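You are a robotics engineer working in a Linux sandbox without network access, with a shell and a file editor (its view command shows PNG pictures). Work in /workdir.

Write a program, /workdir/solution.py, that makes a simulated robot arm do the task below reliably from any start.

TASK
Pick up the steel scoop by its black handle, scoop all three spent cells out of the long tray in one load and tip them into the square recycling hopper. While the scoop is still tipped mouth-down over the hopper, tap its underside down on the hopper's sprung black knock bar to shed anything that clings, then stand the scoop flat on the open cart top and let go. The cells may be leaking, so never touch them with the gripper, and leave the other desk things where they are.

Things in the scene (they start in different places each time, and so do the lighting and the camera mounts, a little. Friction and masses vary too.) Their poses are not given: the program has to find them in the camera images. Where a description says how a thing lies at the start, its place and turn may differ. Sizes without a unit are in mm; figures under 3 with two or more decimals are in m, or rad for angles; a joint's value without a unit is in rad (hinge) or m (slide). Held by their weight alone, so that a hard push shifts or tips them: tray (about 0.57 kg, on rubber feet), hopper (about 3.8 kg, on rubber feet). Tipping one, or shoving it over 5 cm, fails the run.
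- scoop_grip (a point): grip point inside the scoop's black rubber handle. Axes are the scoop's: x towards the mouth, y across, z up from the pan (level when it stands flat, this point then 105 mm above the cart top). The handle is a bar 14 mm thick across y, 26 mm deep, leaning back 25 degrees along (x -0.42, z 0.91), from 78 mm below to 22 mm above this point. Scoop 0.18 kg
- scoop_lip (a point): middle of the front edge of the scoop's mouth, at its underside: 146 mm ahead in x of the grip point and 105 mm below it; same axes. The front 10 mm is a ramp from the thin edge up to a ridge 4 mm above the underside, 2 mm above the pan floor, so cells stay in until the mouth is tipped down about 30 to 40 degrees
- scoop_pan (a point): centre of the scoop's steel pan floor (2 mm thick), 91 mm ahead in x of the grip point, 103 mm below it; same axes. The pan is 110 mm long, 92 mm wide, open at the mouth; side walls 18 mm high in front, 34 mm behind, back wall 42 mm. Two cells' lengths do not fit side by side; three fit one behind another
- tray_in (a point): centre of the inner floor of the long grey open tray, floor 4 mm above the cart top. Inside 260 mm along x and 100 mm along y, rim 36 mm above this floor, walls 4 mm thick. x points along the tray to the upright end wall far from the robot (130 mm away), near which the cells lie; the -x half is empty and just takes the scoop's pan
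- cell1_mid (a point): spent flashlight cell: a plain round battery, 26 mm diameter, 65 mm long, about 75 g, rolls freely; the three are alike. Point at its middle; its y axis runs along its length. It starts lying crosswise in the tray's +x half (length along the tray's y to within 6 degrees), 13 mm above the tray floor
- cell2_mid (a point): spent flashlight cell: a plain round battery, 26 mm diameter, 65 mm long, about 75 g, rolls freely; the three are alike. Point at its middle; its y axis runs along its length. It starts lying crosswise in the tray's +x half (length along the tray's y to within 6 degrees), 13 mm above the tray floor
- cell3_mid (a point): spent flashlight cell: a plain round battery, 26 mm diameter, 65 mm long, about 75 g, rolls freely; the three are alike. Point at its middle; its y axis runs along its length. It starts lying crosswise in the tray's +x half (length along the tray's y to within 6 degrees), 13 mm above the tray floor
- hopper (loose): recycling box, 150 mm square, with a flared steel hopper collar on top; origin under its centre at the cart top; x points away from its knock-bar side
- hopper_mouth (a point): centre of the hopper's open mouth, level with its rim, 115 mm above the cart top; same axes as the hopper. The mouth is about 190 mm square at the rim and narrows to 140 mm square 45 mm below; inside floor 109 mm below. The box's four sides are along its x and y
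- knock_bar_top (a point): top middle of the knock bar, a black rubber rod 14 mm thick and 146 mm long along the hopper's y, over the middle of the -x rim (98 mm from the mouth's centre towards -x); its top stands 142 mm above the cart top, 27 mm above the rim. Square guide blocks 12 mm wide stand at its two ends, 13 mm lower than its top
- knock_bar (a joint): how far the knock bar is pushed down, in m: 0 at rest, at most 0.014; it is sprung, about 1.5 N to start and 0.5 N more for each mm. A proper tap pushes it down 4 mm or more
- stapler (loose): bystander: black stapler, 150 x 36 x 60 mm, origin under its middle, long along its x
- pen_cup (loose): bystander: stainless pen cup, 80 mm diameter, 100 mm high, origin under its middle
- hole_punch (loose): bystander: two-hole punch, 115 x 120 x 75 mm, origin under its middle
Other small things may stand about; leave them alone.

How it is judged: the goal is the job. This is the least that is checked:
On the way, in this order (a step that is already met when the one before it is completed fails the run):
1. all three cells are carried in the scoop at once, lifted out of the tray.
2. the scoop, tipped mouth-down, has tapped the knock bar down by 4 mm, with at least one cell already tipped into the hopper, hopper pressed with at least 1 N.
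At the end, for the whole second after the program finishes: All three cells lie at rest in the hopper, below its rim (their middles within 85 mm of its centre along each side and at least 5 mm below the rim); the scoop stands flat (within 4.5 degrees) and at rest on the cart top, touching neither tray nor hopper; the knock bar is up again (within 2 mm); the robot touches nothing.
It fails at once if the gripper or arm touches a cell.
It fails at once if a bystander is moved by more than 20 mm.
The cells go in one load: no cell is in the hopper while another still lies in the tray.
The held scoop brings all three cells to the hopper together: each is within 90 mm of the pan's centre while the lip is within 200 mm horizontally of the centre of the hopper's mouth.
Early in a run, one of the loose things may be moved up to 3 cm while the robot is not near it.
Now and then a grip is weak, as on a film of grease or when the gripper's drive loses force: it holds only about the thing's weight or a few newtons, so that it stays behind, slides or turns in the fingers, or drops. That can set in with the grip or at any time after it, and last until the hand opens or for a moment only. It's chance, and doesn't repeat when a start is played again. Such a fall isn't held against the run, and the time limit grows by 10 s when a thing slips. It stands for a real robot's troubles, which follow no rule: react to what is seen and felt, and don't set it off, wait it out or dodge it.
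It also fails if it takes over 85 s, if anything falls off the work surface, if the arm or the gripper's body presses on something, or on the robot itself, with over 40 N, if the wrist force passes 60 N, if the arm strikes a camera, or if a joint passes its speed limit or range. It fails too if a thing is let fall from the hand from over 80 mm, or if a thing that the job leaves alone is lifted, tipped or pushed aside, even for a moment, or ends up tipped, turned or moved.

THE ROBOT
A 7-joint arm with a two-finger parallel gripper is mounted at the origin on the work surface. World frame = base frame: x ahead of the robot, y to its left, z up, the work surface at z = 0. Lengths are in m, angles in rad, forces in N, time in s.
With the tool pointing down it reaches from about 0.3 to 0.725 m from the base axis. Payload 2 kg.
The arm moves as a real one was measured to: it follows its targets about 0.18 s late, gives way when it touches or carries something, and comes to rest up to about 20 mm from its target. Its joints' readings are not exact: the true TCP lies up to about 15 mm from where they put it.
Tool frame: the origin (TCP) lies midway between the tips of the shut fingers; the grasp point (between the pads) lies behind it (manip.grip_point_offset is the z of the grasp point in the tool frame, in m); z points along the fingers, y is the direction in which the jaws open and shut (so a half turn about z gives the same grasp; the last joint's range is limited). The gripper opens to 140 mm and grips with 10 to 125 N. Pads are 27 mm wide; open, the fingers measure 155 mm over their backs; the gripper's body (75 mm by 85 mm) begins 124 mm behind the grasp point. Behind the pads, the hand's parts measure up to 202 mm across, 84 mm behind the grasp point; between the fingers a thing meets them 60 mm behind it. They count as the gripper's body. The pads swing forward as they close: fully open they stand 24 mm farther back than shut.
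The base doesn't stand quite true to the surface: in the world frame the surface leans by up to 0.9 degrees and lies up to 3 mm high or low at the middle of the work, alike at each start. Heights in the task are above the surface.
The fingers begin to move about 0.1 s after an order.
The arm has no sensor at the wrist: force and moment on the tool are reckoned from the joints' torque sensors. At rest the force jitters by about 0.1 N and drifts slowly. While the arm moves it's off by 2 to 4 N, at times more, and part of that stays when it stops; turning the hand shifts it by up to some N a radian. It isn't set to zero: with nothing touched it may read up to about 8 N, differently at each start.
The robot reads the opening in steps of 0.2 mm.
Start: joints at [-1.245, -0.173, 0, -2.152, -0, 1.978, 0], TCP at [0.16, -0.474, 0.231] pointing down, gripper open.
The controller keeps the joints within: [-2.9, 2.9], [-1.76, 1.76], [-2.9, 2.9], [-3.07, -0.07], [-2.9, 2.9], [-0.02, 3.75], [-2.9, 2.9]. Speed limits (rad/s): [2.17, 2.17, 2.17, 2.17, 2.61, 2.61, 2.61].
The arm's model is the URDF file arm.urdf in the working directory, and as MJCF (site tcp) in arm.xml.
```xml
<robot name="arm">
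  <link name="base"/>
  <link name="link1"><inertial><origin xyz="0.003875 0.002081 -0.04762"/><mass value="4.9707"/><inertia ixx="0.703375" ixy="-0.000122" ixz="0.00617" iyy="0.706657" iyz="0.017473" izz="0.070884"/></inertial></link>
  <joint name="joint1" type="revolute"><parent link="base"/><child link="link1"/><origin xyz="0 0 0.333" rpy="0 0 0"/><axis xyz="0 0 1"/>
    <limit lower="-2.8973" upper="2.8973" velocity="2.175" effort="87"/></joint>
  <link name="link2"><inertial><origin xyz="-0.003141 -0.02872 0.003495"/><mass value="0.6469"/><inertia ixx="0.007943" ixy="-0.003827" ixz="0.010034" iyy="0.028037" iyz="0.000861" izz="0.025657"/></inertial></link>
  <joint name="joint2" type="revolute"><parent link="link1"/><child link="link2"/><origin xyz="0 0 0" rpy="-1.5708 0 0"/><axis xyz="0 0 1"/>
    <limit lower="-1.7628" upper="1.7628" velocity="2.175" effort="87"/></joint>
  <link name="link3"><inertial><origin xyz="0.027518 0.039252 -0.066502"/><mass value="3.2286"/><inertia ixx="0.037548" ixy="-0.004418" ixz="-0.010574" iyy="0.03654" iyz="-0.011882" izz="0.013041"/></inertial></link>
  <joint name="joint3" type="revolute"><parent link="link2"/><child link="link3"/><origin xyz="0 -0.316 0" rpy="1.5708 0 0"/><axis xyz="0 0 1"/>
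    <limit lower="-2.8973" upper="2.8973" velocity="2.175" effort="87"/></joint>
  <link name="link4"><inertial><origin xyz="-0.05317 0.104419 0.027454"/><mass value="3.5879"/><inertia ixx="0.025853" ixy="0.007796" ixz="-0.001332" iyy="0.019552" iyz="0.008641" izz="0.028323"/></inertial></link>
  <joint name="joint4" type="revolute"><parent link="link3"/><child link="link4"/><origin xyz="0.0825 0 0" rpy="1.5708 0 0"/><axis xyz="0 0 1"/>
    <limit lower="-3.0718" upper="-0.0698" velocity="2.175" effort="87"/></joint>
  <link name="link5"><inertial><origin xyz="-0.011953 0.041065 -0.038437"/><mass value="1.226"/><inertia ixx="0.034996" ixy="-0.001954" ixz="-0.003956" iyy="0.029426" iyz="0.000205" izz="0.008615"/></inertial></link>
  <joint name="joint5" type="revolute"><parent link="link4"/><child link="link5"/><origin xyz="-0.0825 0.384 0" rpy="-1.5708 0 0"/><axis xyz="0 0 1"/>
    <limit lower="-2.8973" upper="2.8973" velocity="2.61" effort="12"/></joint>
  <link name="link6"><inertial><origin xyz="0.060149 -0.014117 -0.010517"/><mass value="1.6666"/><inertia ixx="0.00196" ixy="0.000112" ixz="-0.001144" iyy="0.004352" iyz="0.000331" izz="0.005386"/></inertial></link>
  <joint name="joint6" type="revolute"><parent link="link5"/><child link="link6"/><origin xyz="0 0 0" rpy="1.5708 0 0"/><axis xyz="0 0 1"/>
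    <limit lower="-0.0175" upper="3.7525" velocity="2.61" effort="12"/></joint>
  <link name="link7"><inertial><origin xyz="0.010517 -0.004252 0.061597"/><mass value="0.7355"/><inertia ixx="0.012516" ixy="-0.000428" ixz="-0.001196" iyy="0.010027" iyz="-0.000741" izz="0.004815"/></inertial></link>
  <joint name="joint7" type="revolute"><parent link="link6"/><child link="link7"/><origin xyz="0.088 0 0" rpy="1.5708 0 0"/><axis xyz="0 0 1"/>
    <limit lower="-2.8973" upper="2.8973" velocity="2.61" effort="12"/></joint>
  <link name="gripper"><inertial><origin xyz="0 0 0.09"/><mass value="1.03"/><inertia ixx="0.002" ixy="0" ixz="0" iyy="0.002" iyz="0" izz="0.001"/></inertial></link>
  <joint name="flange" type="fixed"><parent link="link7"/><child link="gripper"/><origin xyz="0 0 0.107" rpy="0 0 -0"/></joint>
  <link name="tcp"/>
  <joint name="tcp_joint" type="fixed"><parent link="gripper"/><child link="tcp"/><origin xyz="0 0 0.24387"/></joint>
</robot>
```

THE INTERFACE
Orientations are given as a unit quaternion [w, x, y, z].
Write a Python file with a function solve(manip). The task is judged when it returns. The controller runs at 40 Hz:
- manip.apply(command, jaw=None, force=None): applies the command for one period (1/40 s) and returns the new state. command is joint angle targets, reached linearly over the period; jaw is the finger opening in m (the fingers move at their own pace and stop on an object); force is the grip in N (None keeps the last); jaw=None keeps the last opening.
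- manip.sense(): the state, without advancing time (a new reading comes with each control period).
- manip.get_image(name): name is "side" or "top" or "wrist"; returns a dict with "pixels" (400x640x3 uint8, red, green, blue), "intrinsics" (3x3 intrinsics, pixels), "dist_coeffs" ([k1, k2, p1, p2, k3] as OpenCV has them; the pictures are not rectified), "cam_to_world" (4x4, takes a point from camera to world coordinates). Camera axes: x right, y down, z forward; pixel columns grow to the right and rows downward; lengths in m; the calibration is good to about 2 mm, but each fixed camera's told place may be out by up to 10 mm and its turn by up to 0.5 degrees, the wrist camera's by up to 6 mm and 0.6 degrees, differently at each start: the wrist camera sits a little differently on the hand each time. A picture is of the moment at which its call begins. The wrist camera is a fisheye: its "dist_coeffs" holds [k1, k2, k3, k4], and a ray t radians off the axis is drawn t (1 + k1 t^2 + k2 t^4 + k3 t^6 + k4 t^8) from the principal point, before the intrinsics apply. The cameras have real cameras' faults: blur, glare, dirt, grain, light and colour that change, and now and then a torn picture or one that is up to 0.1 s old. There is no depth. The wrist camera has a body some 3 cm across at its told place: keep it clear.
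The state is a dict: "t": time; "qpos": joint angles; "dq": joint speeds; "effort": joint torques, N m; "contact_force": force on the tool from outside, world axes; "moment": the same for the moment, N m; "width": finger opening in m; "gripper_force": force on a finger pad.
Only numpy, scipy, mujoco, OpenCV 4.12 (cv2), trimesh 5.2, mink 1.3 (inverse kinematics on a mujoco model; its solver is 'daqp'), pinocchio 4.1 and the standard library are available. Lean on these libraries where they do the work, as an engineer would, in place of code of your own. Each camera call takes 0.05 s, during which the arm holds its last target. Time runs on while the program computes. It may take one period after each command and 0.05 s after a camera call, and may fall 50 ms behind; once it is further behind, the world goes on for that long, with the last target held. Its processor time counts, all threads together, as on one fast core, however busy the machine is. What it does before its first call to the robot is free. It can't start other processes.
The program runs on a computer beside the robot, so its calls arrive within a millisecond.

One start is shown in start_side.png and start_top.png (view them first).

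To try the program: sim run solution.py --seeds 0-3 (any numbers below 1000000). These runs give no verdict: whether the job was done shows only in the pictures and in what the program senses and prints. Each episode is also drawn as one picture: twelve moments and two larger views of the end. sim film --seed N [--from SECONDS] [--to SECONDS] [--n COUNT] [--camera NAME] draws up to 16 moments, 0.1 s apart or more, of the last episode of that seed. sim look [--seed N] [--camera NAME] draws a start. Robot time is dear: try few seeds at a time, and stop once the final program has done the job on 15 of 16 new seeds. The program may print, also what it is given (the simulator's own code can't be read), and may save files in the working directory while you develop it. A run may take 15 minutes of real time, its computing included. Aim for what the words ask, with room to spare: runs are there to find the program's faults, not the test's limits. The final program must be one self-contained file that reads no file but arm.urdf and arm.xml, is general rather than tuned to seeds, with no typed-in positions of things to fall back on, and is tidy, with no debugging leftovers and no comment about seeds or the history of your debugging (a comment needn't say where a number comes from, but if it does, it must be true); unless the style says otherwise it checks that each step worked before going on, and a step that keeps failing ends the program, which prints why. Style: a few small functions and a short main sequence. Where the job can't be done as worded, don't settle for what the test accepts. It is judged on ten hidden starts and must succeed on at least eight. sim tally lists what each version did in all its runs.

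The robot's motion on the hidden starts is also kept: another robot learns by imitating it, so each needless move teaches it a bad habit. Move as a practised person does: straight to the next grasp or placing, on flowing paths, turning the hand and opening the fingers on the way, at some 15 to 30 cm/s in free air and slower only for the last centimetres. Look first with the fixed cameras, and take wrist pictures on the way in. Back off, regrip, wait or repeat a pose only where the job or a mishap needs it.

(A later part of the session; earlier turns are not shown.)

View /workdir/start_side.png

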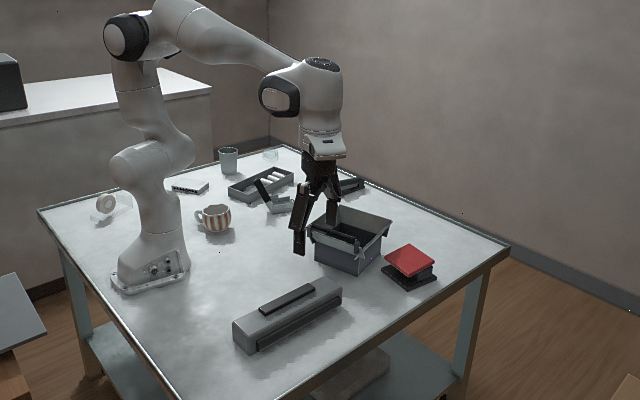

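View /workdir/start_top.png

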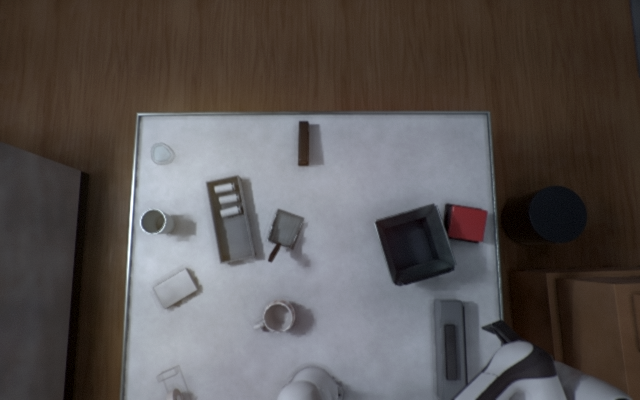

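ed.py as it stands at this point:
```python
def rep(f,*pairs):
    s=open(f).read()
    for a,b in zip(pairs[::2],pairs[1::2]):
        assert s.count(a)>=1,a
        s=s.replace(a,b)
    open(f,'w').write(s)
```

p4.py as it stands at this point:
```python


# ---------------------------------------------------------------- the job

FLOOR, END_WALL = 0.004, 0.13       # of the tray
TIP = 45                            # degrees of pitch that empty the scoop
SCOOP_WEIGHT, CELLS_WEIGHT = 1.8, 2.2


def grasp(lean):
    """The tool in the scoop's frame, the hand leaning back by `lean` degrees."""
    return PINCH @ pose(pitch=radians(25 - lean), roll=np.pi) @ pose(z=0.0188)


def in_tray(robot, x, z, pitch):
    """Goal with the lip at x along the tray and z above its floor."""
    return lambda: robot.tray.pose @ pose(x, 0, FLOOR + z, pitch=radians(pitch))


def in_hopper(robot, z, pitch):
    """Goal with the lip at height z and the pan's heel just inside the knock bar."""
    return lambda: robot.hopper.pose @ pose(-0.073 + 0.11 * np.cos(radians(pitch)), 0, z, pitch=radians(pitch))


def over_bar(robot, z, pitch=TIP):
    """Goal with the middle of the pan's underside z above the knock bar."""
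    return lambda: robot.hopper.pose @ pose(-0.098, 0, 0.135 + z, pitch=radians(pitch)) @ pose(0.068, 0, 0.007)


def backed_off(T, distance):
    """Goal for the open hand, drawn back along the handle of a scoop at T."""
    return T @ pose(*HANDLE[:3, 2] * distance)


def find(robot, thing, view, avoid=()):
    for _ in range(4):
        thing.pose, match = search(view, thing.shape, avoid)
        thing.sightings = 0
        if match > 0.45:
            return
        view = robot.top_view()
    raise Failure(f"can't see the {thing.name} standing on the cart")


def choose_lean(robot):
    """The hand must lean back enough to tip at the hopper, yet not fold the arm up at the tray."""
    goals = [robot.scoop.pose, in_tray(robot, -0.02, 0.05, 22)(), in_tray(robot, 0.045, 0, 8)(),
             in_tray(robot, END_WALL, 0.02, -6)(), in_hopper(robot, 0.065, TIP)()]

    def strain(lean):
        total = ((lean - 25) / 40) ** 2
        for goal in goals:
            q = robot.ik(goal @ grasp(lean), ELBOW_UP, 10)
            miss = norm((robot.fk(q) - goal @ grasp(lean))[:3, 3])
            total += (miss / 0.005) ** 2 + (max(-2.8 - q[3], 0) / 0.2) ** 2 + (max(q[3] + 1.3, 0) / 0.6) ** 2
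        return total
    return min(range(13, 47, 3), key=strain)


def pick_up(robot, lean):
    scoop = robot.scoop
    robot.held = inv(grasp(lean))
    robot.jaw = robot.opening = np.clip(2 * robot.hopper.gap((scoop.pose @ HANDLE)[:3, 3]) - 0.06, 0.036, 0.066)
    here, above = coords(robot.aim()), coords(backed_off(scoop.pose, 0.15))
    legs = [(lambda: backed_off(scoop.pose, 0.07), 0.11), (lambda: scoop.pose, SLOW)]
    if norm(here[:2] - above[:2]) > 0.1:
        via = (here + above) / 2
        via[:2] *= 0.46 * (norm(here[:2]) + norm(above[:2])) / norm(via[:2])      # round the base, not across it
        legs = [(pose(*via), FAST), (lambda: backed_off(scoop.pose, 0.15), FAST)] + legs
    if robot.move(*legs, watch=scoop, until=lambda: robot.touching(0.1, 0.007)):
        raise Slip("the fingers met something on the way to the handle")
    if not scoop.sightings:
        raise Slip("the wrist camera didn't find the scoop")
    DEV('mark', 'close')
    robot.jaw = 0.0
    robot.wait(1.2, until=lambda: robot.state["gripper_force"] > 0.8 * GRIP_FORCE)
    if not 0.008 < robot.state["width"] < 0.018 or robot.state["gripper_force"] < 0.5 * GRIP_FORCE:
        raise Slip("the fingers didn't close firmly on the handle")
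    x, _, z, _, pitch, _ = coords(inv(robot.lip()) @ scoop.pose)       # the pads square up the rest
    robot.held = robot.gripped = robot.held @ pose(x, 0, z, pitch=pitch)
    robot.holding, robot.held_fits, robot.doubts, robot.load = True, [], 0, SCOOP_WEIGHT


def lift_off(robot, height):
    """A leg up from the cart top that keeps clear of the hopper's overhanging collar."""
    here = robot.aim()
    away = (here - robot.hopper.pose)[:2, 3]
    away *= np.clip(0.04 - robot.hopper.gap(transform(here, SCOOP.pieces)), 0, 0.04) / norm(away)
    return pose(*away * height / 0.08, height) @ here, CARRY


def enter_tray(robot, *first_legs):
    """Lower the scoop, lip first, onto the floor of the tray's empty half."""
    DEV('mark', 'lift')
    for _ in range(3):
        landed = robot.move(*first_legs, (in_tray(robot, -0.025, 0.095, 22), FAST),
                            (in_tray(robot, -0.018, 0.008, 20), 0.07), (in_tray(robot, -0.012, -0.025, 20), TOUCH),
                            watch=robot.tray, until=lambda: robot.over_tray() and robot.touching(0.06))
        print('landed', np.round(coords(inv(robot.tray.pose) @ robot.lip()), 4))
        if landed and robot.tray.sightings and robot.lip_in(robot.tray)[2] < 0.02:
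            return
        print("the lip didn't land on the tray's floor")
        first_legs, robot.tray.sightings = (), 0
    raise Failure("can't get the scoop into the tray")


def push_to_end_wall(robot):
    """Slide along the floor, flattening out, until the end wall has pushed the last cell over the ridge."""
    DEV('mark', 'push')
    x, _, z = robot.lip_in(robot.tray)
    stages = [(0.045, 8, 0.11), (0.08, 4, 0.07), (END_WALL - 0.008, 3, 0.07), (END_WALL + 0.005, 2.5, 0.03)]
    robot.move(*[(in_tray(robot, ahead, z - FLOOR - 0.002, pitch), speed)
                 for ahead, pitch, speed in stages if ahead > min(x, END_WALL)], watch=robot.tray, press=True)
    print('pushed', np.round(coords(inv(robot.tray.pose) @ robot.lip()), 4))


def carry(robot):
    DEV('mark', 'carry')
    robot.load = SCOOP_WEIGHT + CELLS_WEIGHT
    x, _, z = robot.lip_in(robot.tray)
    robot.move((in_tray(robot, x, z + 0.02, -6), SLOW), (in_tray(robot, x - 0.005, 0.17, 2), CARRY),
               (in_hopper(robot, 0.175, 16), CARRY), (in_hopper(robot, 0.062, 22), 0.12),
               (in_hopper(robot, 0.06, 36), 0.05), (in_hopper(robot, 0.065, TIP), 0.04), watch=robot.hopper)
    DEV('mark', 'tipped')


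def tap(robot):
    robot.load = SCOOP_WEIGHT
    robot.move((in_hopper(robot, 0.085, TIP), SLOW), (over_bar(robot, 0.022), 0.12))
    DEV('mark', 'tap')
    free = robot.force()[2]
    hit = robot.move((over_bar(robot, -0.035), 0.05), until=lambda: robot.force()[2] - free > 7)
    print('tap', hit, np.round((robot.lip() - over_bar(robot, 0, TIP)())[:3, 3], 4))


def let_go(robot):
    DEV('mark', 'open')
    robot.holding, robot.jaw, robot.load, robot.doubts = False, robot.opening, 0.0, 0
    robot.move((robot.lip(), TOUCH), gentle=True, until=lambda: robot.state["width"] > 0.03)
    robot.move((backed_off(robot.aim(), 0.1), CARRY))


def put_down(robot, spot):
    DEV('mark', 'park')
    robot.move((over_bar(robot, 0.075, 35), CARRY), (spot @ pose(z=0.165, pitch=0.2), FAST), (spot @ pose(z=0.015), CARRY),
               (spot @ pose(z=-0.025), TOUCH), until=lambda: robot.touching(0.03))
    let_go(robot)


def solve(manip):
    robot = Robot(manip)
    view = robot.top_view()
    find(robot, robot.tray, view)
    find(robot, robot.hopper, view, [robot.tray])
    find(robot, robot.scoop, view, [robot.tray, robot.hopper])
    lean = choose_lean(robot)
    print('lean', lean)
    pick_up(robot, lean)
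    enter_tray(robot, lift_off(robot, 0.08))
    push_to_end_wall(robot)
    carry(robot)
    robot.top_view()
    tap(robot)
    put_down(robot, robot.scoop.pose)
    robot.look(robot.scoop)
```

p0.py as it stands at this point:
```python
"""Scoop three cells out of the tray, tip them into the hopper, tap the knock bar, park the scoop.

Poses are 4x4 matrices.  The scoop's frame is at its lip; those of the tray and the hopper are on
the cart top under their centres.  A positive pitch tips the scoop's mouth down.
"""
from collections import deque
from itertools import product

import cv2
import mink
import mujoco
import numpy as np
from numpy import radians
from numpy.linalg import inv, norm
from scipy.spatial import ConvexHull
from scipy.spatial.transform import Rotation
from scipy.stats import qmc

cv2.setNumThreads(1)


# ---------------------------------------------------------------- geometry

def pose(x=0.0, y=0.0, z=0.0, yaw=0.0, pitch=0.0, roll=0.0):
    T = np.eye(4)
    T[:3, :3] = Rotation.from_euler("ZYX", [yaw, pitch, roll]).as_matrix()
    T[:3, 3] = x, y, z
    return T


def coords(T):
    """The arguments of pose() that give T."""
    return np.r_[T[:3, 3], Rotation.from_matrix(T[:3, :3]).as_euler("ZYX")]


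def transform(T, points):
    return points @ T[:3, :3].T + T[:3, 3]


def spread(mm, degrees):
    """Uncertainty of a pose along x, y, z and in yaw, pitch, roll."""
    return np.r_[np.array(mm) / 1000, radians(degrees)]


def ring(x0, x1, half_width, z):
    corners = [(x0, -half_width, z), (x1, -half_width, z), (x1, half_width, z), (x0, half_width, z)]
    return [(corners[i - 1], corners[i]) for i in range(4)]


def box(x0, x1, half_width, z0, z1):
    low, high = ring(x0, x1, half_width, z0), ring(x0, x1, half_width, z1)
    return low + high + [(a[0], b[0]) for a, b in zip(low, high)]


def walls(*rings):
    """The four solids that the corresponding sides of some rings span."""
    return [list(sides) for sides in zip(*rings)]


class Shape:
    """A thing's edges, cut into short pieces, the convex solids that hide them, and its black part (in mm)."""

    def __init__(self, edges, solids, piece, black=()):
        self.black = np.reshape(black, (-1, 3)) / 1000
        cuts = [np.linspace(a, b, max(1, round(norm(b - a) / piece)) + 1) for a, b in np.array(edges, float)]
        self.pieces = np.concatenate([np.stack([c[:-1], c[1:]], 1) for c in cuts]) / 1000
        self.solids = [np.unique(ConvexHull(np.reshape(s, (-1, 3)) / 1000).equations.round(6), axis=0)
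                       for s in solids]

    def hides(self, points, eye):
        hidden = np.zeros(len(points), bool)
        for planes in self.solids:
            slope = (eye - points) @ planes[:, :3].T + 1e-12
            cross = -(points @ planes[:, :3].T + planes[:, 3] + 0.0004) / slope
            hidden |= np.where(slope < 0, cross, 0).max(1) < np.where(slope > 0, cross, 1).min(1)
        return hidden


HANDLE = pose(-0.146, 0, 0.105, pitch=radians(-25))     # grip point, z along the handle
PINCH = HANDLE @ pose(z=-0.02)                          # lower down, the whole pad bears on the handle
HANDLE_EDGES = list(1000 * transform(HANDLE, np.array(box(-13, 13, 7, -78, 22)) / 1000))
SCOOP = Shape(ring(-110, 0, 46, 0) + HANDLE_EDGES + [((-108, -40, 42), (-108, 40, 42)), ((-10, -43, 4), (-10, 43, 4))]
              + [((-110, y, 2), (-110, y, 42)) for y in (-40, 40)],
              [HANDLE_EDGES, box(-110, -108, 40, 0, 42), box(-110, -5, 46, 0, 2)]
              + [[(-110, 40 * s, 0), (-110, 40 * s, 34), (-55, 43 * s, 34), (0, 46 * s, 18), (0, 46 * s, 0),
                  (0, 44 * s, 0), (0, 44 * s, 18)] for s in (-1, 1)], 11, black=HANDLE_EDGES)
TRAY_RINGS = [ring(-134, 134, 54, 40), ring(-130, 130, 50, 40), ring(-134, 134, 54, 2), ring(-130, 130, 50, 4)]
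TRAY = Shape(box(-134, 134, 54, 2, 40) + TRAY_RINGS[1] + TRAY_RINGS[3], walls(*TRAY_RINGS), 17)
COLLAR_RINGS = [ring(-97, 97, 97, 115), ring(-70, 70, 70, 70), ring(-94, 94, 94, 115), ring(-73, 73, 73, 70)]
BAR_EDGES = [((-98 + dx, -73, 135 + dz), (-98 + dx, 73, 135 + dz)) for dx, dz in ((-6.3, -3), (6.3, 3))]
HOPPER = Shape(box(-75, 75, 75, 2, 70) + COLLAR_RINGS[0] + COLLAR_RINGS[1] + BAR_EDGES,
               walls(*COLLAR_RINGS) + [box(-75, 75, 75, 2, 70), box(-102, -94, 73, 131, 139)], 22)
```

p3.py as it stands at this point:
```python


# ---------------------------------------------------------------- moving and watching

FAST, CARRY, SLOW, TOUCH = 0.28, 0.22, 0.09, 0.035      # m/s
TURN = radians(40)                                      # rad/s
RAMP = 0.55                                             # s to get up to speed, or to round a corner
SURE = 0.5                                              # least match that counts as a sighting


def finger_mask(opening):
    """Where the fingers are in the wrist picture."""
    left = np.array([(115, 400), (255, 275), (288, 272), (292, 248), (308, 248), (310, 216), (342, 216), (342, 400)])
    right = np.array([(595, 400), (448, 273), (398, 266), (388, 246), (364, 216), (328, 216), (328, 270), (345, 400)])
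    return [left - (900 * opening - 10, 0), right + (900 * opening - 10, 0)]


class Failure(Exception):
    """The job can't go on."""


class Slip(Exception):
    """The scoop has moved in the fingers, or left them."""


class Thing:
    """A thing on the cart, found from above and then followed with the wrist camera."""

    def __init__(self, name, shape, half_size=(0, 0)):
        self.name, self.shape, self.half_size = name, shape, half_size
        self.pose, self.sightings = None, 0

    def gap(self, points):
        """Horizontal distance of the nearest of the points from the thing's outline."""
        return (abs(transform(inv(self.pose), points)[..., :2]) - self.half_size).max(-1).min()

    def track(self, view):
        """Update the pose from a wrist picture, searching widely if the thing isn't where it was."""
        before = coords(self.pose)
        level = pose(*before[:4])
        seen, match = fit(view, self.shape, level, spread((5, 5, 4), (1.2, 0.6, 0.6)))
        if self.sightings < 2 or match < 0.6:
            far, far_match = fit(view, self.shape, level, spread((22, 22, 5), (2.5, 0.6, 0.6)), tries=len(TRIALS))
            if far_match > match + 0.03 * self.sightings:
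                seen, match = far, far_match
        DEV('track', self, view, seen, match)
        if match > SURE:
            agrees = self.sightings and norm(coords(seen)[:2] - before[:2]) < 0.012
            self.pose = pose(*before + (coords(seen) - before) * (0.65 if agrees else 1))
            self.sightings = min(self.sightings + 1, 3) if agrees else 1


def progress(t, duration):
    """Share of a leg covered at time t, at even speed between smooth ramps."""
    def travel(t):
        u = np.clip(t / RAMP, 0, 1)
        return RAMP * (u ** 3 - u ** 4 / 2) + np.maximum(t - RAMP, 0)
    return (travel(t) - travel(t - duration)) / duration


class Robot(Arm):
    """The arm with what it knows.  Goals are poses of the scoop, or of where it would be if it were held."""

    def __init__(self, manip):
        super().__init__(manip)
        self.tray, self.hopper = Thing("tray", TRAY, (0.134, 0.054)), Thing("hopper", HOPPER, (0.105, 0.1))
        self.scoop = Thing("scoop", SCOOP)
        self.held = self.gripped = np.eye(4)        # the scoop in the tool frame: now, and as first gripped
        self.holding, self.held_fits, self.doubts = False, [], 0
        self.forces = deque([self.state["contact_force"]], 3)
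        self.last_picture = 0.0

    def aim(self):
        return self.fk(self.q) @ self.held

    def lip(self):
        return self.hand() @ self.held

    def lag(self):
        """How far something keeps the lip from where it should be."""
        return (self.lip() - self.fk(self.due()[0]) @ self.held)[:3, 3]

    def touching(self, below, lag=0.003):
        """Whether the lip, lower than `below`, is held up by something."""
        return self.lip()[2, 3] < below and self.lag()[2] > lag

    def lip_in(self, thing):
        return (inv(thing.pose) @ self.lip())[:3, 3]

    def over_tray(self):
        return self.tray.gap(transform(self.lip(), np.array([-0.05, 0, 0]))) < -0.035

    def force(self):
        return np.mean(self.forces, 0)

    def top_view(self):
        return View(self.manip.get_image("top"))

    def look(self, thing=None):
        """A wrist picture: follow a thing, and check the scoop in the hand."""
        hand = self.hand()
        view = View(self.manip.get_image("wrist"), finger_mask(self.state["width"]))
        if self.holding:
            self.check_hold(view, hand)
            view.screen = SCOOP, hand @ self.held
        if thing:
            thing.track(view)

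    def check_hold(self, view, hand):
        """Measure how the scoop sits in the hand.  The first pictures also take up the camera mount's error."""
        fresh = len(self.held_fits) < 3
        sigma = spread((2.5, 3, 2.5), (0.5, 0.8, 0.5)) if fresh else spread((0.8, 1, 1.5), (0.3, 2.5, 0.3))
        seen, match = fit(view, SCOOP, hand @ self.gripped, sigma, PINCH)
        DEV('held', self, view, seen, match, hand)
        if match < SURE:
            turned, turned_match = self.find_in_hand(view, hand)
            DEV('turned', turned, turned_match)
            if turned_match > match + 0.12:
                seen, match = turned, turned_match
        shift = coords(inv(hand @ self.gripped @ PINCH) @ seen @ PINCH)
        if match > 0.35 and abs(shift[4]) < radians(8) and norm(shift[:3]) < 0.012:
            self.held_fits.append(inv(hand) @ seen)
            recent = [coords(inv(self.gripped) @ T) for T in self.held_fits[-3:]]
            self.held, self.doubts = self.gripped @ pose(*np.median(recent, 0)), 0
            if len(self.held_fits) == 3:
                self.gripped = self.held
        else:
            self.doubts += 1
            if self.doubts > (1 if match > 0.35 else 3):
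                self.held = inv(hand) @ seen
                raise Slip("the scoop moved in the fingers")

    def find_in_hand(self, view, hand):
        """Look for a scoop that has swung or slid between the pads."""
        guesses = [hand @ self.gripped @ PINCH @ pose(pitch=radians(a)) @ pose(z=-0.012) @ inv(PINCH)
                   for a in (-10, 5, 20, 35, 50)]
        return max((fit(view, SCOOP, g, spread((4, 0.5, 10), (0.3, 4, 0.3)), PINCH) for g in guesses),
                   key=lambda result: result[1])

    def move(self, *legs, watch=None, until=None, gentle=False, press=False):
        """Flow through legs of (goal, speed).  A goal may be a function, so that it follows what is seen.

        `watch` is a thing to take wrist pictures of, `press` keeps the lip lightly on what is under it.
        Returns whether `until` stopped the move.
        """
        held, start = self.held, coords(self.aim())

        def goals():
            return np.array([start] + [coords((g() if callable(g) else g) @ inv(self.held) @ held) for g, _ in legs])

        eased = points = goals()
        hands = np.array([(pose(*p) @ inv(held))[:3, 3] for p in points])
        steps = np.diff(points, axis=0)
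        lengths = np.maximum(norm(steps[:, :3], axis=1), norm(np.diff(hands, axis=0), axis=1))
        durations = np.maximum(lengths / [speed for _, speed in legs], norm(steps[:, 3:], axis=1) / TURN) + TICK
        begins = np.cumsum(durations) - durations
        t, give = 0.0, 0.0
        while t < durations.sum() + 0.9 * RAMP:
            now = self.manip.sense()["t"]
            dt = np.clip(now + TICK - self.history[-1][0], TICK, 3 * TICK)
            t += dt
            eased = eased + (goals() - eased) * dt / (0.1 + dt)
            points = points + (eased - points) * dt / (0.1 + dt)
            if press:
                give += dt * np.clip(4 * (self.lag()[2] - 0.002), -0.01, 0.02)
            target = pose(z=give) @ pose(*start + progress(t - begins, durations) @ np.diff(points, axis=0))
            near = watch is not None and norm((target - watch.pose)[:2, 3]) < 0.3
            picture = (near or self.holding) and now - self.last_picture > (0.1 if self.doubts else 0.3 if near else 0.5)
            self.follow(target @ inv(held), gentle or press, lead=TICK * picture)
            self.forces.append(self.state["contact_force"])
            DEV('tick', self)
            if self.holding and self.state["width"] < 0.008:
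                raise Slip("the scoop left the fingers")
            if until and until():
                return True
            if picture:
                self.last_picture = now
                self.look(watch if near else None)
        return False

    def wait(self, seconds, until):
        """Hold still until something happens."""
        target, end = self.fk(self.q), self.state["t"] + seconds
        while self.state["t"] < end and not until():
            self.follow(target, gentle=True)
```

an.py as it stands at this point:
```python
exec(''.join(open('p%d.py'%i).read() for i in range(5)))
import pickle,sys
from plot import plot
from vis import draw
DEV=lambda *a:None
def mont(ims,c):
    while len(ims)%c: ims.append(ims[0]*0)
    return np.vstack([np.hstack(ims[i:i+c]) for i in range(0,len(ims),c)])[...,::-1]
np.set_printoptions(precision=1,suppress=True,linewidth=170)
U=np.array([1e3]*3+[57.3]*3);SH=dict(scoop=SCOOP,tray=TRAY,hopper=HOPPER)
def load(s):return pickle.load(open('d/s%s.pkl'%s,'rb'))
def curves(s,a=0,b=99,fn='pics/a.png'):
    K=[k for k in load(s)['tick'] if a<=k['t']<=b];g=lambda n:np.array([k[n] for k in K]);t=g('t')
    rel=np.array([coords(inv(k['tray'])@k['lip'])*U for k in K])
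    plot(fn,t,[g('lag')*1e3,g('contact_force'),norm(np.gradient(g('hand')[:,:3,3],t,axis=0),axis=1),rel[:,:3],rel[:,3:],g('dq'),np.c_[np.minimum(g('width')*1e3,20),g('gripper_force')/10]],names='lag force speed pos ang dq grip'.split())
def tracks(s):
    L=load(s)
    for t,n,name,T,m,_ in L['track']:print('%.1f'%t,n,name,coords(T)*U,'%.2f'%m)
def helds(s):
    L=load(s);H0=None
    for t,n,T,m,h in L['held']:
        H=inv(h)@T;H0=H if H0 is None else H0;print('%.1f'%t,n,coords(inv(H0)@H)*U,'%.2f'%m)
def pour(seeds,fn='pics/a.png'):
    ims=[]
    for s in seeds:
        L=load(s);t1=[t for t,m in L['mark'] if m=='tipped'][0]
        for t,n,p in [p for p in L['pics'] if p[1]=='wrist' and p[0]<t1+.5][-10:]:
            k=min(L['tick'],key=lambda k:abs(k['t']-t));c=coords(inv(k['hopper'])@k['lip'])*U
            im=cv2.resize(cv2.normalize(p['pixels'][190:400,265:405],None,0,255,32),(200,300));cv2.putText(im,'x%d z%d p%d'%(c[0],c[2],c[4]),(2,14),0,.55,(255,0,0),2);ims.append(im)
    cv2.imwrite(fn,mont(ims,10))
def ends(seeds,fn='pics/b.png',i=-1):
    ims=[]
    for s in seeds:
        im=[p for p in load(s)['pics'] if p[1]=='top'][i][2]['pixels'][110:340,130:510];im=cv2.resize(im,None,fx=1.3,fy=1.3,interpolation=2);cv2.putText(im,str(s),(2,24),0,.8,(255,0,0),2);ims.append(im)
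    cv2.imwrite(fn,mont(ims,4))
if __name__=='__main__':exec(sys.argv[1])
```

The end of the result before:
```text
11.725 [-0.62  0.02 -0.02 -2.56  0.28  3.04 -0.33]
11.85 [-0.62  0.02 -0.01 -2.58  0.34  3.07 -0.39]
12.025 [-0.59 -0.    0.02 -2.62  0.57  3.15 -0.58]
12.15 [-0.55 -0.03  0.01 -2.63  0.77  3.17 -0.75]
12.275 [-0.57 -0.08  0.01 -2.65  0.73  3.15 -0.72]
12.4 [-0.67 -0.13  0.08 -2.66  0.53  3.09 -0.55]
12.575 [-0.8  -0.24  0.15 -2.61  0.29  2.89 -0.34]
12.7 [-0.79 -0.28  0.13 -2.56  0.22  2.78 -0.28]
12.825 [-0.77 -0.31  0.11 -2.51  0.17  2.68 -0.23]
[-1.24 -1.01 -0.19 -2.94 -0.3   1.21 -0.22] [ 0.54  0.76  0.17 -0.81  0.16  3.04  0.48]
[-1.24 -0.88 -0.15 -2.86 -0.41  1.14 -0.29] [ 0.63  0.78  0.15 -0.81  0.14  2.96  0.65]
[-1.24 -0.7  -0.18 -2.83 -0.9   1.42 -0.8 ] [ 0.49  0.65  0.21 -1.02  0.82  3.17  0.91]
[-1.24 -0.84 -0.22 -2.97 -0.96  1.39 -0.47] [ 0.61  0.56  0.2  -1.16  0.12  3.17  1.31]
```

```bash
cd /workdir; cat > p4.py <<'E'


# ---------------------------------------------------------------- the job

FLOOR, END_WALL = 0.004, 0.13       # of the tray
CRADLE, TIP = -6, 42                # degrees of pitch; three cells push each other out of a barely tipped pan
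SCOOP_WEIGHT, CELLS_WEIGHT = 1.8, 2.2


def grasp(lean):
    """The tool in the scoop's frame, the hand leaning back by `lean` degrees."""
    return PINCH @ pose(pitch=radians(25 - lean), roll=np.pi) @ pose(z=0.0188)


def at(thing, x, z, pitch):
    """Goal with the lip at x and z in a thing's frame, pitched by so many degrees."""
    return lambda: thing.pose @ pose(x, 0, z, pitch=radians(pitch))


def over_bar(hopper, z, pitch=TIP):
    """Goal with the middle of the pan's underside z above the knock bar."""
    return lambda: at(hopper, -0.098, 0.135 + z, pitch)() @ pose(0.068, 0, 0.007)


def backed_off(T, distance):
    """Goal for the open hand, drawn back along the handle of a scoop at T."""
    return T @ pose(*HANDLE[:3, 2] * distance)


def rise(robot, height, pitch):
    """Legs that lift the scoop from where it stands, keeping clear of the hopper's overhanging collar."""
    here = robot.aim()
    x, y, z, yaw = coords(here)[:4]
    away = (here - robot.hopper.pose)[:2, 3]
    away *= np.clip(0.04 - robot.hopper.gap(transform(here, SCOOP.pieces)), 0, 0.04) / norm(away)
    return [(pose(*[x, y] + away * up / 0.09, z + up, yaw, radians(tilt)), speed)
            for up, tilt, speed in ((0.015, min(pitch, 0) / 2, SLOW), (height, pitch, CARRY))]


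def find(robot, thing, view, avoid=()):
    for _ in range(4):
        thing.pose, match = search(view, thing.shape, avoid)
        thing.sightings = 0
        if match > 0.45:
            return
        view = robot.top_view()
    raise Failure(f"can't see the {thing.name} standing on the cart")


def cells_in_tray(view, tray_pose):
    """Places along the tray, and contrasts, of the pale bars that lie across it."""
    profile = np.median(view.plan(tray_pose @ pose(-0.13, -0.02, 0.022), (132, 21), 0.002), 0)
    places, peaks = find_peaks(profile, prominence=0.1, width=(5, 17), distance=10, wlen=31)
    return places * 0.002 - 0.13, peaks["prominences"]


def cells_in_hopper(view, hopper_pose):
    """How many cells' worth of pale area shows on the hopper's floor."""
    plan = cv2.GaussianBlur(view.plan(hopper_pose @ pose(-0.07, -0.07, 0.02), (71, 71), 0.002), (0, 0), 1)
    pale = cv2.morphologyEx(plan, cv2.MORPH_TOPHAT, np.ones((45, 45)))
    return (pale > max(0.08, 0.45 * np.percentile(pale, 98))).sum() * 0.002 ** 2 / (0.065 * 0.026)


def choose_lean(robot):
    """The hand must lean back enough to tip at the hopper, yet not fold the arm up or straighten the wrist."""
    goals = [robot.scoop.pose, at(robot.tray, -0.02, 0.05, 22)(), at(robot.tray, 0.06, FLOOR, 6)(),
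             at(robot.tray, END_WALL, 0.02, -3)(), at(robot.hopper, 0.01, 0.063, 40)()]

    def strain(lean):
        total = ((lean - 18) / 30) ** 2
        for goal in goals:
            q = robot.ik(goal @ grasp(lean), ELBOW_UP, 10)
            miss = norm((robot.fk(q) - goal @ grasp(lean))[:3, 3])
            excess = [miss / 0.003, (-2.8 - q[3]) / 0.2, (q[3] + 1.2) / 0.5, (q[5] - 2.9) / 0.3]
            total += (np.maximum(excess, 0) ** 2).sum()
        return total
    return min(range(10, 41, 2), key=strain)


def survey(robot):
    view = robot.top_view()
    find(robot, robot.tray, view)
    find(robot, robot.hopper, view, [robot.tray])
    find(robot, robot.scoop, view, [robot.tray, robot.hopper])
    contrasts = cells_in_tray(view, robot.tray.pose)[1]
    robot.cell_contrast = np.median(np.sort(contrasts)[-3:]) if len(contrasts) else 0.5
    robot.spot, robot.lean = robot.scoop.pose, choose_lean(robot)
    print('lean', robot.lean, contrasts.round(2))  # DEV


def pick_up(robot):
    scoop = robot.scoop
    robot.held = inv(grasp(robot.lean))
    robot.jaw = robot.opening = np.clip(2 * robot.hopper.gap((scoop.pose @ HANDLE)[:3, 3]) - 0.06, 0.036, 0.066)
    here, above = coords(robot.aim()), coords(backed_off(scoop.pose, 0.15))
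    legs = [(lambda: backed_off(scoop.pose, 0.07), 0.11), (lambda: scoop.pose, SLOW)]
    if norm(here[:2] - above[:2]) > 0.1:
        via = (here + above) / 2
        via[:2] *= 0.47 * (norm(here[:2]) + norm(above[:2])) / norm(via[:2])      # round the base, not across it
        legs = [(pose(*via), FAST), (lambda: backed_off(scoop.pose, 0.15), FAST)] + legs
    if robot.move(*legs, watch=scoop, until=lambda: robot.touching(0.1, 0.007)):
        raise Slip("the fingers met something on the way to the handle")
    if not scoop.sightings:
        raise Slip("the wrist camera didn't find the scoop")
    DEV('mark', 'close')
    robot.jaw = 0.0
    robot.wait(1.2, until=lambda: robot.state["gripper_force"] > 0.8 * GRIP_FORCE)
    if not 0.008 < robot.state["width"] < 0.018 or robot.state["gripper_force"] < 0.5 * GRIP_FORCE:
        raise Slip("the fingers didn't close firmly on the handle")
    x, _, z, _, pitch, _ = coords(inv(robot.lip()) @ scoop.pose)       # the pads square up the rest
    robot.held = robot.gripped = robot.held @ pose(x, 0, z, pitch=pitch)
    robot.holding, robot.held_fits, robot.doubts, robot.load = True, [], 0, SCOOP_WEIGHT
    if not robot.in_tray():
        robot.spot = scoop.pose


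def enter_tray(robot, legs, x, pitch):
    """Fly the legs, then lower the lip onto the tray's floor at x."""
    tray = robot.tray
    for _ in range(3):
        landed = robot.move(*legs, (at(tray, x, 0.095, pitch), FAST), (at(tray, x, 0.013, pitch), 0.07),
                            (at(tray, x, -0.02, pitch), TOUCH),
                            watch=tray, until=lambda: robot.in_tray() and robot.touching(0.06))
        print('landed', np.round(1000 * coords(inv(robot.tray.pose) @ robot.lip())))  # DEV
        if landed and tray.sightings and robot.lip_in(tray)[2] < 0.02:
            return
        print("The lip didn't land on the tray's floor.")
        legs, tray.sightings = [], 0
    raise Failure("can't get the scoop into the tray")


def push_to_end_wall(robot):
    """Slide along the floor, flattening out, until the end wall has pushed the last cell over the ridge."""
    DEV('mark', 'push')
    x, _, z, _, pitch, _ = coords(inv(robot.tray.pose) @ robot.lip())
    stages = [(0.045, 8, 0.11), (0.08, 4, 0.07), (END_WALL - 0.008, 3, 0.07), (END_WALL + 0.005, 2.5, 0.03)]
    robot.move(*[(at(robot.tray, ahead, z - 0.002, np.clip(np.degrees(pitch), 2, tilt)), speed)
                 for ahead, tilt, speed in stages if ahead > min(x, END_WALL)], watch=robot.tray, press=True)
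    print('pushed', np.round(1000 * coords(inv(robot.tray.pose) @ robot.lip())))  # DEV


def fill(robot):
    DEV('mark', 'lift')
    if not robot.in_tray():
        enter_tray(robot, rise(robot, 0.1, 12), -0.018, 21)
    push_to_end_wall(robot)


def cells_left(robot):
    """Places of the cells that the top camera still sees in the tray."""
    view = robot.top_view()
    seen = robot.tray.from_above(view)
    places, contrasts = cells_in_tray(view, seen)
    print('left', places, contrasts)  # DEV
    return places[(contrasts > 0.6 * robot.cell_contrast) & (places > -0.11)]


def pour(robot):
    """Carry the load mouth-up right into the hopper and tip it there, so that the cells have little way to fall."""
    hopper = robot.hopper
    for _ in range(3):
        DEV('mark', 'carry')
        left = None

        def load_is_short():
            nonlocal left
            if left is None and hopper.gap(robot.lip()[:3, 3]) < -0.02:
                left = cells_left(robot)
            return left is not None and (len(left) > 0 or not hopper.sightings)

        robot.load = SCOOP_WEIGHT + CELLS_WEIGHT
        if not robot.move(*rise(robot, 0.17, CRADLE), (at(hopper, 0.06, 0.18, CRADLE), FAST),
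                          (at(hopper, 0.058, 0.095, -3), 0.13), (at(hopper, 0.045, 0.068, 10), SLOW),
                          (at(hopper, 0.026, 0.06, 25), SLOW), (at(hopper, 0.01, 0.063, 40), 0.055),
                          (at(hopper, 0.002, 0.082, 41), 0.05), (over_bar(hopper, 0.022), 0.12),
                          watch=hopper, until=load_is_short):
            DEV('mark', 'tipped')
            return
        if not hopper.sightings:
            raise Failure("the wrist camera didn't find the hopper")
        print("A cell is still in the tray: scooping again.")
        x = np.clip(left.min() - 0.035, -0.01, 0.06)
        enter_tray(robot, [(at(robot.tray, 0.07, 0.17, CRADLE), FAST)], x, -1.5)
        push_to_end_wall(robot)
    raise Failure("can't get all three cells into the scoop")


def tap(robot):
    """Bring the underside down on the knock bar until its spring is felt to be well compressed."""
    hopper, robot.load = robot.hopper, SCOOP_WEIGHT
    if hopper.gap(robot.lip()[:3, 3]) > 0:
        robot.move(*rise(robot, 0.17, 10), (over_bar(hopper, 0.075, 35), FAST), (over_bar(hopper, 0.022), SLOW),
                   watch=hopper)
    for _ in range(3):
        DEV('mark', 'tap')
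        free, touch_height = robot.force()[2], robot.lip()[2, 3]

        def pushed_down():
            nonlocal touch_height
            push, height = robot.force()[2] - free, robot.lip()[2, 3]
            if push < 3:
                touch_height = height
            return push > 14 or (push > 7.5 and touch_height - height > 0.006)

        if robot.move((over_bar(hopper, -0.035), 0.055), until=pushed_down):
            print('tap', np.round(1000 * (robot.lip() - over_bar(hopper, 0)())[:3, 3]), round(1000 * (touch_height - robot.lip()[2, 3])))  # DEV
            if touch_height - robot.lip()[2, 3] > 0.004:
                return
        print("The knock bar wasn't felt to give.")
        robot.move((over_bar(hopper, 0.03), SLOW), watch=hopper)
    raise Failure("can't push the knock bar down")


def parking_spot(robot):
    """A patch of bare cart top near where the scoop stood, well clear of the tray and the hopper."""
    view = robot.top_view()
    as_seen = robot.tray.from_above(view) @ inv(robot.tray.pose) @ robot.spot
    step, n = 0.005, 36
    plan = view.plan(as_seen @ pose(-0.055 - n * step, -n * step), (2 * n + 1,) * 2, step)
    edges = cv2.magnitude(cv2.Sobel(plan, -1, 1, 0), cv2.Sobel(plan, -1, 0, 1)) > 1
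    clutter = cv2.blur(np.float32(edges), (33, 29))
    outline = transform(robot.spot, np.reshape(ring(-165, 0, 46, 0) + ring(-110, -55, 46, 0), (-1, 3)) / 1000)

    def cost(cell):
        points = outline + robot.spot[:3, :2] @ cell * step
        squeeze = max(0.045 - robot.hopper.gap(points), 0) + max(0.03 - robot.tray.gap(points), 0)
        return norm(cell) * step + 8 * squeeze + 2 * clutter[n + cell[1], n + cell[0]]
    return robot.spot @ pose(*np.multiply(min(product(range(-14, 15, 2), repeat=2), key=cost), step))


def let_go(robot, distance=0.1):
    DEV('mark', 'open')
    robot.holding, robot.jaw, robot.load, robot.doubts = False, robot.opening, 0.0, 0
    robot.move((robot.lip(), TOUCH), gentle=True, until=lambda: robot.state["width"] > 0.03)
    robot.move((backed_off(robot.aim(), distance), CARRY))


def park(robot):
    DEV('mark', 'park')
    hopper, spot = robot.hopper, robot.spot
    if hopper.gap(robot.lip()[:3, 3]) < 0:
        legs = [(over_bar(hopper, 0.07, 36), CARRY), (spot @ pose(z=0.16, pitch=0.2), FAST)]
    else:
        legs = rise(robot, 0.08, 0) + [(spot @ pose(z=0.08), FAST)]
    if not robot.move(*legs, (spot @ pose(z=0.018), CARRY), (spot @ pose(z=-0.025), TOUCH),
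                      until=lambda: robot.touching(spot[2, 3] + 0.015)):
        raise Slip("the scoop wasn't felt to land")
    robot.scoop.pose, robot.scoop.sightings = robot.lip(), 0
    let_go(robot)
    relocate(robot)
    if not is_parked(robot):
        raise Slip("the scoop doesn't stand clear")


def is_parked(robot):
    pan = transform(robot.scoop.pose, SCOOP.pieces[SCOOP.pieces[..., 2] < 0.01])
    return robot.tray.gap(pan) > 0.005 and robot.hopper.gap(pan) > 0


def relocate(robot):
    """Find the standing scoop again: under the hand, or else from above."""
    for _ in range(3):
        if not robot.scoop.sightings:
            robot.look(robot.scoop)
    if not robot.scoop.sightings:
        robot.held = inv(grasp(robot.lean))
        robot.move((backed_off(robot.spot, 0.22), FAST))
        find(robot, robot.scoop, robot.top_view(), [robot.tray, robot.hopper])


def recover(robot):
    """After a slip, stand the scoop down if it is still in the fingers, let go and find it again."""
    DEV('mark', 'recover')
    was_held, robot.holding = robot.holding, False
    if was_held and robot.state["width"] > 0.008:
        x, y, z, yaw, pitch, _ = coords(robot.aim())
        if robot.in_tray() or z < 0.03:
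            spot, legs = pose(x, y, robot.spot[2, 3], yaw), []
        else:
            spot, height = robot.spot, 0.17 if robot.hopper.gap(np.array([x, y, z])) < 0.07 else max(z, 0.07)
            legs = [(pose(x, y, height, yaw, pitch), CARRY), (spot @ pose(z=height, pitch=pitch), CARRY),
                    (spot @ pose(z=0.015, pitch=pitch), CARRY)]
        # The hand undoes as much of the turn as it can; the cart top levers the scoop back by the rest.
        turn = coords(inv(robot.gripped) @ robot.held)[4]
        rest = max(turn - radians(max(33 - robot.lean, 0)), 0)
        legs += [(spot @ pose(z=-0.003, pitch=rest * (1 - u)) @ PINCH @ pose(pitch=rest * u) @ inv(PINCH), SLOW)
                 for u in (0, 0.5, 1)]
        robot.move(*legs, until=lambda: robot.touching(0.03, 0.008))
        robot.scoop.pose = spot
    elif was_held and robot.in_tray():
        robot.scoop.pose = robot.tray.pose @ pose(robot.lip_in(robot.tray)[0], 0, FLOOR)
    robot.held, robot.scoop.sightings = inv(grasp(robot.lean)), 0
    let_go(robot, 0.13)
    relocate(robot)


def confirm(robot):
    view = robot.top_view()
    count = cells_in_hopper(view, robot.hopper.from_above(view))
    print('count', round(count, 2))  # DEV
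    print("Done." if count > 2.2 else f"Finished, but only about {count:.0f} of the cells can be seen in the hopper.")


def solve(manip):
    robot, steps = Robot(manip), [fill, pour, choose_spot, tap, park]
    try:
        survey(robot)
        for _ in range(4):
            try:
                pick_up(robot)
                while steps:
                    steps[0](robot)
                    steps.pop(0)
            except Slip as slip:
                print(f"Taking a new grip: {slip}.")
                recover(robot)
            if not steps or (steps == [park] and is_parked(robot)):
                return confirm(robot)
        raise Failure("can't keep hold of the scoop")
    except Failure as failure:
        print(f"Stopped: {failure}.")
E
python3 - <<'E'
from ed import rep
rep('p4.py','def parking_spot(robot):\n    """A patch','def choose_spot(robot):\n    """Where to park: a patch','    return robot.spot @ pose(*np.multiply','    robot.spot = robot.spot @ pose(*np.multiply')
rep('p0.py','from scipy.spatial import C','from scipy.signal import find_peaks\nfrom scipy.spatial import C')
rep('p3.py','''    def over_tray(self):
        return self.tray.gap(transform(self.lip(), np.array([-0.05, 0, 0]))) < -0.035''','''    def in_tray(self):
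        x, y, z = self.lip_in(self.tray)
        return abs(x) < 0.15 and abs(y) < 0.03 and z < 0.05''',
'''    def track(self''','''    def from_above(self, view):
        """The pose as the top camera sees it, which differs by the cameras' and the joints' errors."""
        return fit(view, self.shape, pose(*coords(self.pose)[:4] * [1, 1, 0, 1]),
                   spread((18, 18, 1), (1.5, 0.1, 0.1)))[0]

    def track(self''',
'''        hands = np.array([(pose(*p) @ inv(held))[:3, 3] for p in points])
        steps = np.diff(points, axis=0)
        lengths = np.maximum(norm(steps[:, :3], axis=1), norm(np.diff(hands, axis=0), axis=1))
        durations = np.maximum(lengths / [speed for _, speed in legs], norm(steps[:, 3:], axis=1) / TURN) + TICK
''','''        durations = self.timing(points, [speed for _, speed in legs])
''','''    def move(''','''    def timing(self, points, speeds):
        """Durations of legs: as long as the lip's travel, the hand's, its turn or the busiest joint needs."""
        q, durations = self.q, []
        for a, b, speed in zip(points, points[1:], speeds):
            hands = [pose(*p) @ inv(self.held) for p in np.linspace(a, b, 4)]
            need = [norm((b - a)[:3]) / speed, norm((hands[-1] - hands[0])[:3, 3]) / speed, norm((b - a)[3:]) / TURN]
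            for hand in hands[1:]:
                q, before = self.ik(hand, q), q
                need.append(3 * abs(q - before).max() / JOINT_SPEED)
            durations.append(max(*need, TICK))
        return np.array(durations)

    def move(''','TURN = radians(40)                                      #','TURN, JOINT_SPEED = radians(40), 1.15                   #',
'''            target = pose(z=give) @ pose(*start + progress(t - begins, durations) @ np.diff(points, axis=0))
''','''            before, x = x, start + progress(t - begins, durations) @ np.diff(points, axis=0)
            x += coast * t * np.exp(-t / 0.1)       # speed left over from a move that was cut short
            self.rate = (x - before) / dt
            target = pose(z=give) @ pose(*x)
''','t, give = 0.0, 0.0','t, give, x, coast = 0.0, 0.0, start, self.rate * (norm(self.rate[:3]) > SLOW)','self.last_picture = 0.0\n','''self.last_picture, self.rate = 0.0, np.zeros(6)
        self.lean = self.opening = self.spot = self.cell_contrast = None
''')
rep('p2.py','/ 1.6)','/ 1.5)')
E
cat > t4.py <<'E'
from an import *
import builtins
class Kin:
    def __init__(s):s.t=0;s.q=np.array([-1.245,-.173,0,-2.152,0,1.978,0])
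    def sense(s):return dict(t=s.t,qpos=s.q,dq=s.q*0,contact_force=np.zeros(3),width=.012,gripper_force=120)
class R(Robot):
    def look(s,t=None):pass
    def follow(s,T,gentle=0,lead=0):
        q=s.ik(T,s.q);v=(q-s.q)/TICK;s.q=s.manip.q=q;s.manip.t+=TICK;s.state=s.manip.sense();s.history.append(np.r_[s.manip.t,q,v]);e=coords(inv(T@s.held)@s.lip());s.L.append([*q,abs(v).max(),norm(e[:3])*1e3,norm(e[3:])*57])
    def touching(s,b,lag=.003):return lag<.005 and s.lip()[2,3]<.003
    def force(s):return np.array([0,0,max(0,.095-s.lip()[2,3])*700])
import an;an.print=lambda*a:None;an.cells_left=lambda r:[];an.relocate=lambda r:0;an.is_parked=lambda r:1
Ls=pickle.load(open('d/layouts.pkl','rb'));np.set_printoptions(precision=2)
Ls+=[[Ls[5][0],Ls[15][1],Ls[4][2]],[Ls[8][0],Ls[1][1],Ls[6][2]],[Ls[12][0],Ls[13][1],Ls[3][2]]]
for i,(a,b,c) in enumerate(Ls):
    r=R(Kin());r.L=[]
    if len(sys.argv)>1:r.tasks[1].set_cost(np.array(eval(sys.argv[1]))*1e-3)
    r.tray.pose,r.hopper.pose,r.scoop.pose=a,b,c;r.tray.sightings=r.hopper.sightings=r.scoop.sightings=3;r.lean=choose_lean(r);o=[]
    for f in (pick_up,fill,an.pour if 0 else POUR,tap,park):
        n=len(r.L);f(r);o.append(np.array(r.L)[n:,7].max())
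    L=np.array(r.L);print(i,r.lean,'t%.1f'%r.manip.t,np.array(o),L[:,8:].max(0),'q4',L[:,3].min().round(2),L[:,3].max().round(2),'q2,3,5,6',abs(L[:,[1,2,4,5]]).max(0))
E
sed -i 's/^import pickle,sys/&\nPOUR=pour/' an.py; python3 t4.py > o1 & python3 t4.py "[1,1,3,1,4,1,1]" >o2; wait; cat o1 o2
```

```text
0 18 t22.7 [0.52 1.07 1.06 0.15 1.04] [0.01 0.01] q4 -2.78 -1.13 q2,3,5,6 [0.73 0.29 0.52 2.9 ]
1 20 t22.9 [0.51 1.1  0.98 0.16 1.02] [0.01 0.01] q4 -2.71 -1.09 q2,3,5,6 [0.62 0.28 0.48 2.99]
2 16 t22.3 [0.54 1.06 1.07 0.15 1.03] [0.01 0.01] q4 -2.82 -1.18 q2,3,5,6 [0.82 0.21 0.32 2.85]
3 18 t23.8 [0.6  1.05 1.04 0.18 1.07] [0.01 0.01] q4 -2.9 -0.94 q2,3,5,6 [0.92 0.23 0.32 2.96]
4 20 t23.5 [0.58 1.04 1.11 0.2  1.12] [0.03 0.02] q4 -2.98 -0.77 q2,3,5,6 [1.02 0.19 0.62 2.96]
5 14 t22.8 [0.5  1.09 0.96 0.13 0.99] [0.01 0.01] q4 -2.83 -1.33 q2,3,5,6 [0.8  0.38 0.35 2.79]
6 18 t22.0 [0.58 1.05 1.08 0.13 1.11] [0.01 0.01] q4 -2.74 -1.73 q2,3,5,6 [0.66 0.39 0.48 2.77]
7 18 t21.1 [0.56 1.07 1.04 0.14 1.03] [0.01 0.01] q4 -2.81 -1.23 q2,3,5,6 [0.75 0.29 0.44 2.88]
8 14 t21.2 [0.58 1.06 1.09 0.13 1.  ] [0.01 0.01] q4 -2.83 -1.72 q2,3,5,6 [0.83 0.38 0.41 2.78]
9 18 t22.1 [0.51 1.07 1.01 0.13 1.04] [0.   0.01] q4 -2.78 -1.52 q2,3,5,6 [0.71 0.25 0.22 2.92]
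10 18 t21.4 [0.52 1.07 1.12 0.15 1.07] [0.01 0.01] q4 -2.83 -1.1 q2,3,5,6 [0.77 0.28 0.4  2.88]
11 18 t23.9 [0.51 1.11 0.86 0.13 0.99] [0.01 0.01] q4 -2.91 -1.5 q2,3,5,6 [0.9  0.4  0.48 2.92]
12 24 t23.7 [0.52 0.92 1.05 0.15 0.96] [0.01 0.01] q4 -2.8 -1.13 q2,3,5,6 [0.62 0.32 0.91 2.95]
13 24 t22.7 [0.46 0.94 1.11 0.16 0.96] [0.01 0.01] q4 -2.65 -1.05 q2,3,5,6 [0.63 0.17 0.91 2.93]
14 20 t22.1 [0.47 1.1  1.   0.19 1.04] [0.02 0.02] q4 -2.79 -0.85 q2,3,5,6 [0.76 0.33 0.47 3.03]
15 26 t23.2 [0.53 1.04 1.48 0.2  1.09] [0.05 0.08] q4 -2.83 -0.81 q2,3,5,6 [0.78 0.43 1.23 3.08]
16 24 t23.9 [1.14 1.01 1.2  0.24 1.81] [2.14 0.54] q4 -2.99 -0.63 q2,3,5,6 [1.1  0.63 1.01 3.06]
17 20 t22.5 [0.59 0.97 1.37 0.16 1.04] [0.01 0.01] q4 -2.83 -1.09 q2,3,5,6 [0.7  0.48 0.72 2.84]
18 20 t23.1 [0.61 1.04 1.1  0.2  1.09] [0.03 0.02] q4 -2.93 -0.78 q2,3,5,6 [0.96 0.16 0.69 2.95]
0 18 t22.7 [0.51 1.07 1.05 0.15 1.04] [0.02 0.02] q4 -2.78 -1.14 q2,3,5,6 [0.73 0.5  0.52 2.9 ]
1 20 t22.9 [0.47 1.1  0.98 0.16 1.02] [0.02 0.01] q4 -2.71 -1.09 q2,3,5,6 [0.63 0.71 0.46 2.99]
2 16 t22.3 [0.54 1.06 1.07 0.15 1.03] [0.01 0.01] q4 -2.82 -1.18 q2,3,5,6 [0.82 0.33 0.32 2.85]
3 18 t23.8 [0.58 1.05 1.03 0.18 1.07] [0.01 0.01] q4 -2.9 -0.95 q2,3,5,6 [0.93 0.49 0.24 2.96]
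4 20 t23.5 [0.59 1.04 1.11 0.2  1.12] [0.03 0.02] q4 -2.98 -0.77 q2,3,5,6 [1.02 0.3  0.59 2.96]
5 14 t22.8 [0.47 1.09 0.9  0.13 0.99] [0.01 0.01] q4 -2.83 -1.34 q2,3,5,6 [0.79 0.63 0.26 2.8 ]
6 18 t22.0 [0.51 1.08 0.95 0.13 1.07] [0.02 0.02] q4 -2.74 -1.73 q2,3,5,6 [0.68 0.61 0.45 2.77]
7 18 t21.1 [0.52 1.07 1.04 0.14 1.03] [0.02 0.02] q4 -2.81 -1.23 q2,3,5,6 [0.76 0.52 0.43 2.89]
8 14 t21.1 [0.55 1.06 0.94 0.13 1.  ] [0.01 0.01] q4 -2.83 -1.72 q2,3,5,6 [0.83 0.44 0.34 2.78]
9 18 t22.1 [0.5  1.07 1.01 0.13 1.04] [0.01 0.01] q4 -2.78 -1.52 q2,3,5,6 [0.71 0.4  0.21 2.92]
10 18 t21.3 [0.52 1.07 1.03 0.15 1.07] [0.02 0.01] q4 -2.83 -1.1 q2,3,5,6 [0.77 0.62 0.36 2.89]
11 18 t24.1 [0.47 1.11 0.76 0.13 0.99] [0.02 0.02] q4 -2.91 -1.5 q2,3,5,6 [0.89 0.77 0.42 2.92]
12 24 t24.1 [0.47 0.96 1.   0.15 0.98] [0.04 0.04] q4 -2.81 -1.13 q2,3,5,6 [0.62 0.42 0.9  2.95]
13 24 t22.7 [0.52 0.93 1.1  0.16 0.96] [0.02 0.04] q4 -2.65 -1.05 q2,3,5,6 [0.64 0.27 0.9  2.93]
14 20 t22.1 [0.47 1.1  0.99 0.19 1.04] [0.03 0.03] q4 -2.79 -0.85 q2,3,5,6 [0.77 0.68 0.48 3.03]
15 26 t23.6 [0.73 1.13 1.66 0.2  1.09] [0.14 0.14] q4 -2.83 -0.8 q2,3,5,6 [0.79 0.72 1.21 3.09]
16 24 t23.8 [1.11 1.01 1.1  0.24 1.86] [2.36 0.59] q4 -2.99 -0.63 q2,3,5,6 [1.1  0.72 0.87 3.06]
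17 20 t22.5 [0.52 1.01 1.13 0.16 1.04] [0.05 0.02] q4 -2.84 -1.09 q2,3,5,6 [0.71 0.77 0.55 2.87]
18 20 t23.1 [0.59 1.05 1.1  0.2  1.09] [0.03 0.03] q4 -2.93 -0.78 q2,3,5,6 [0.96 0.3  0.68 2.95]
```

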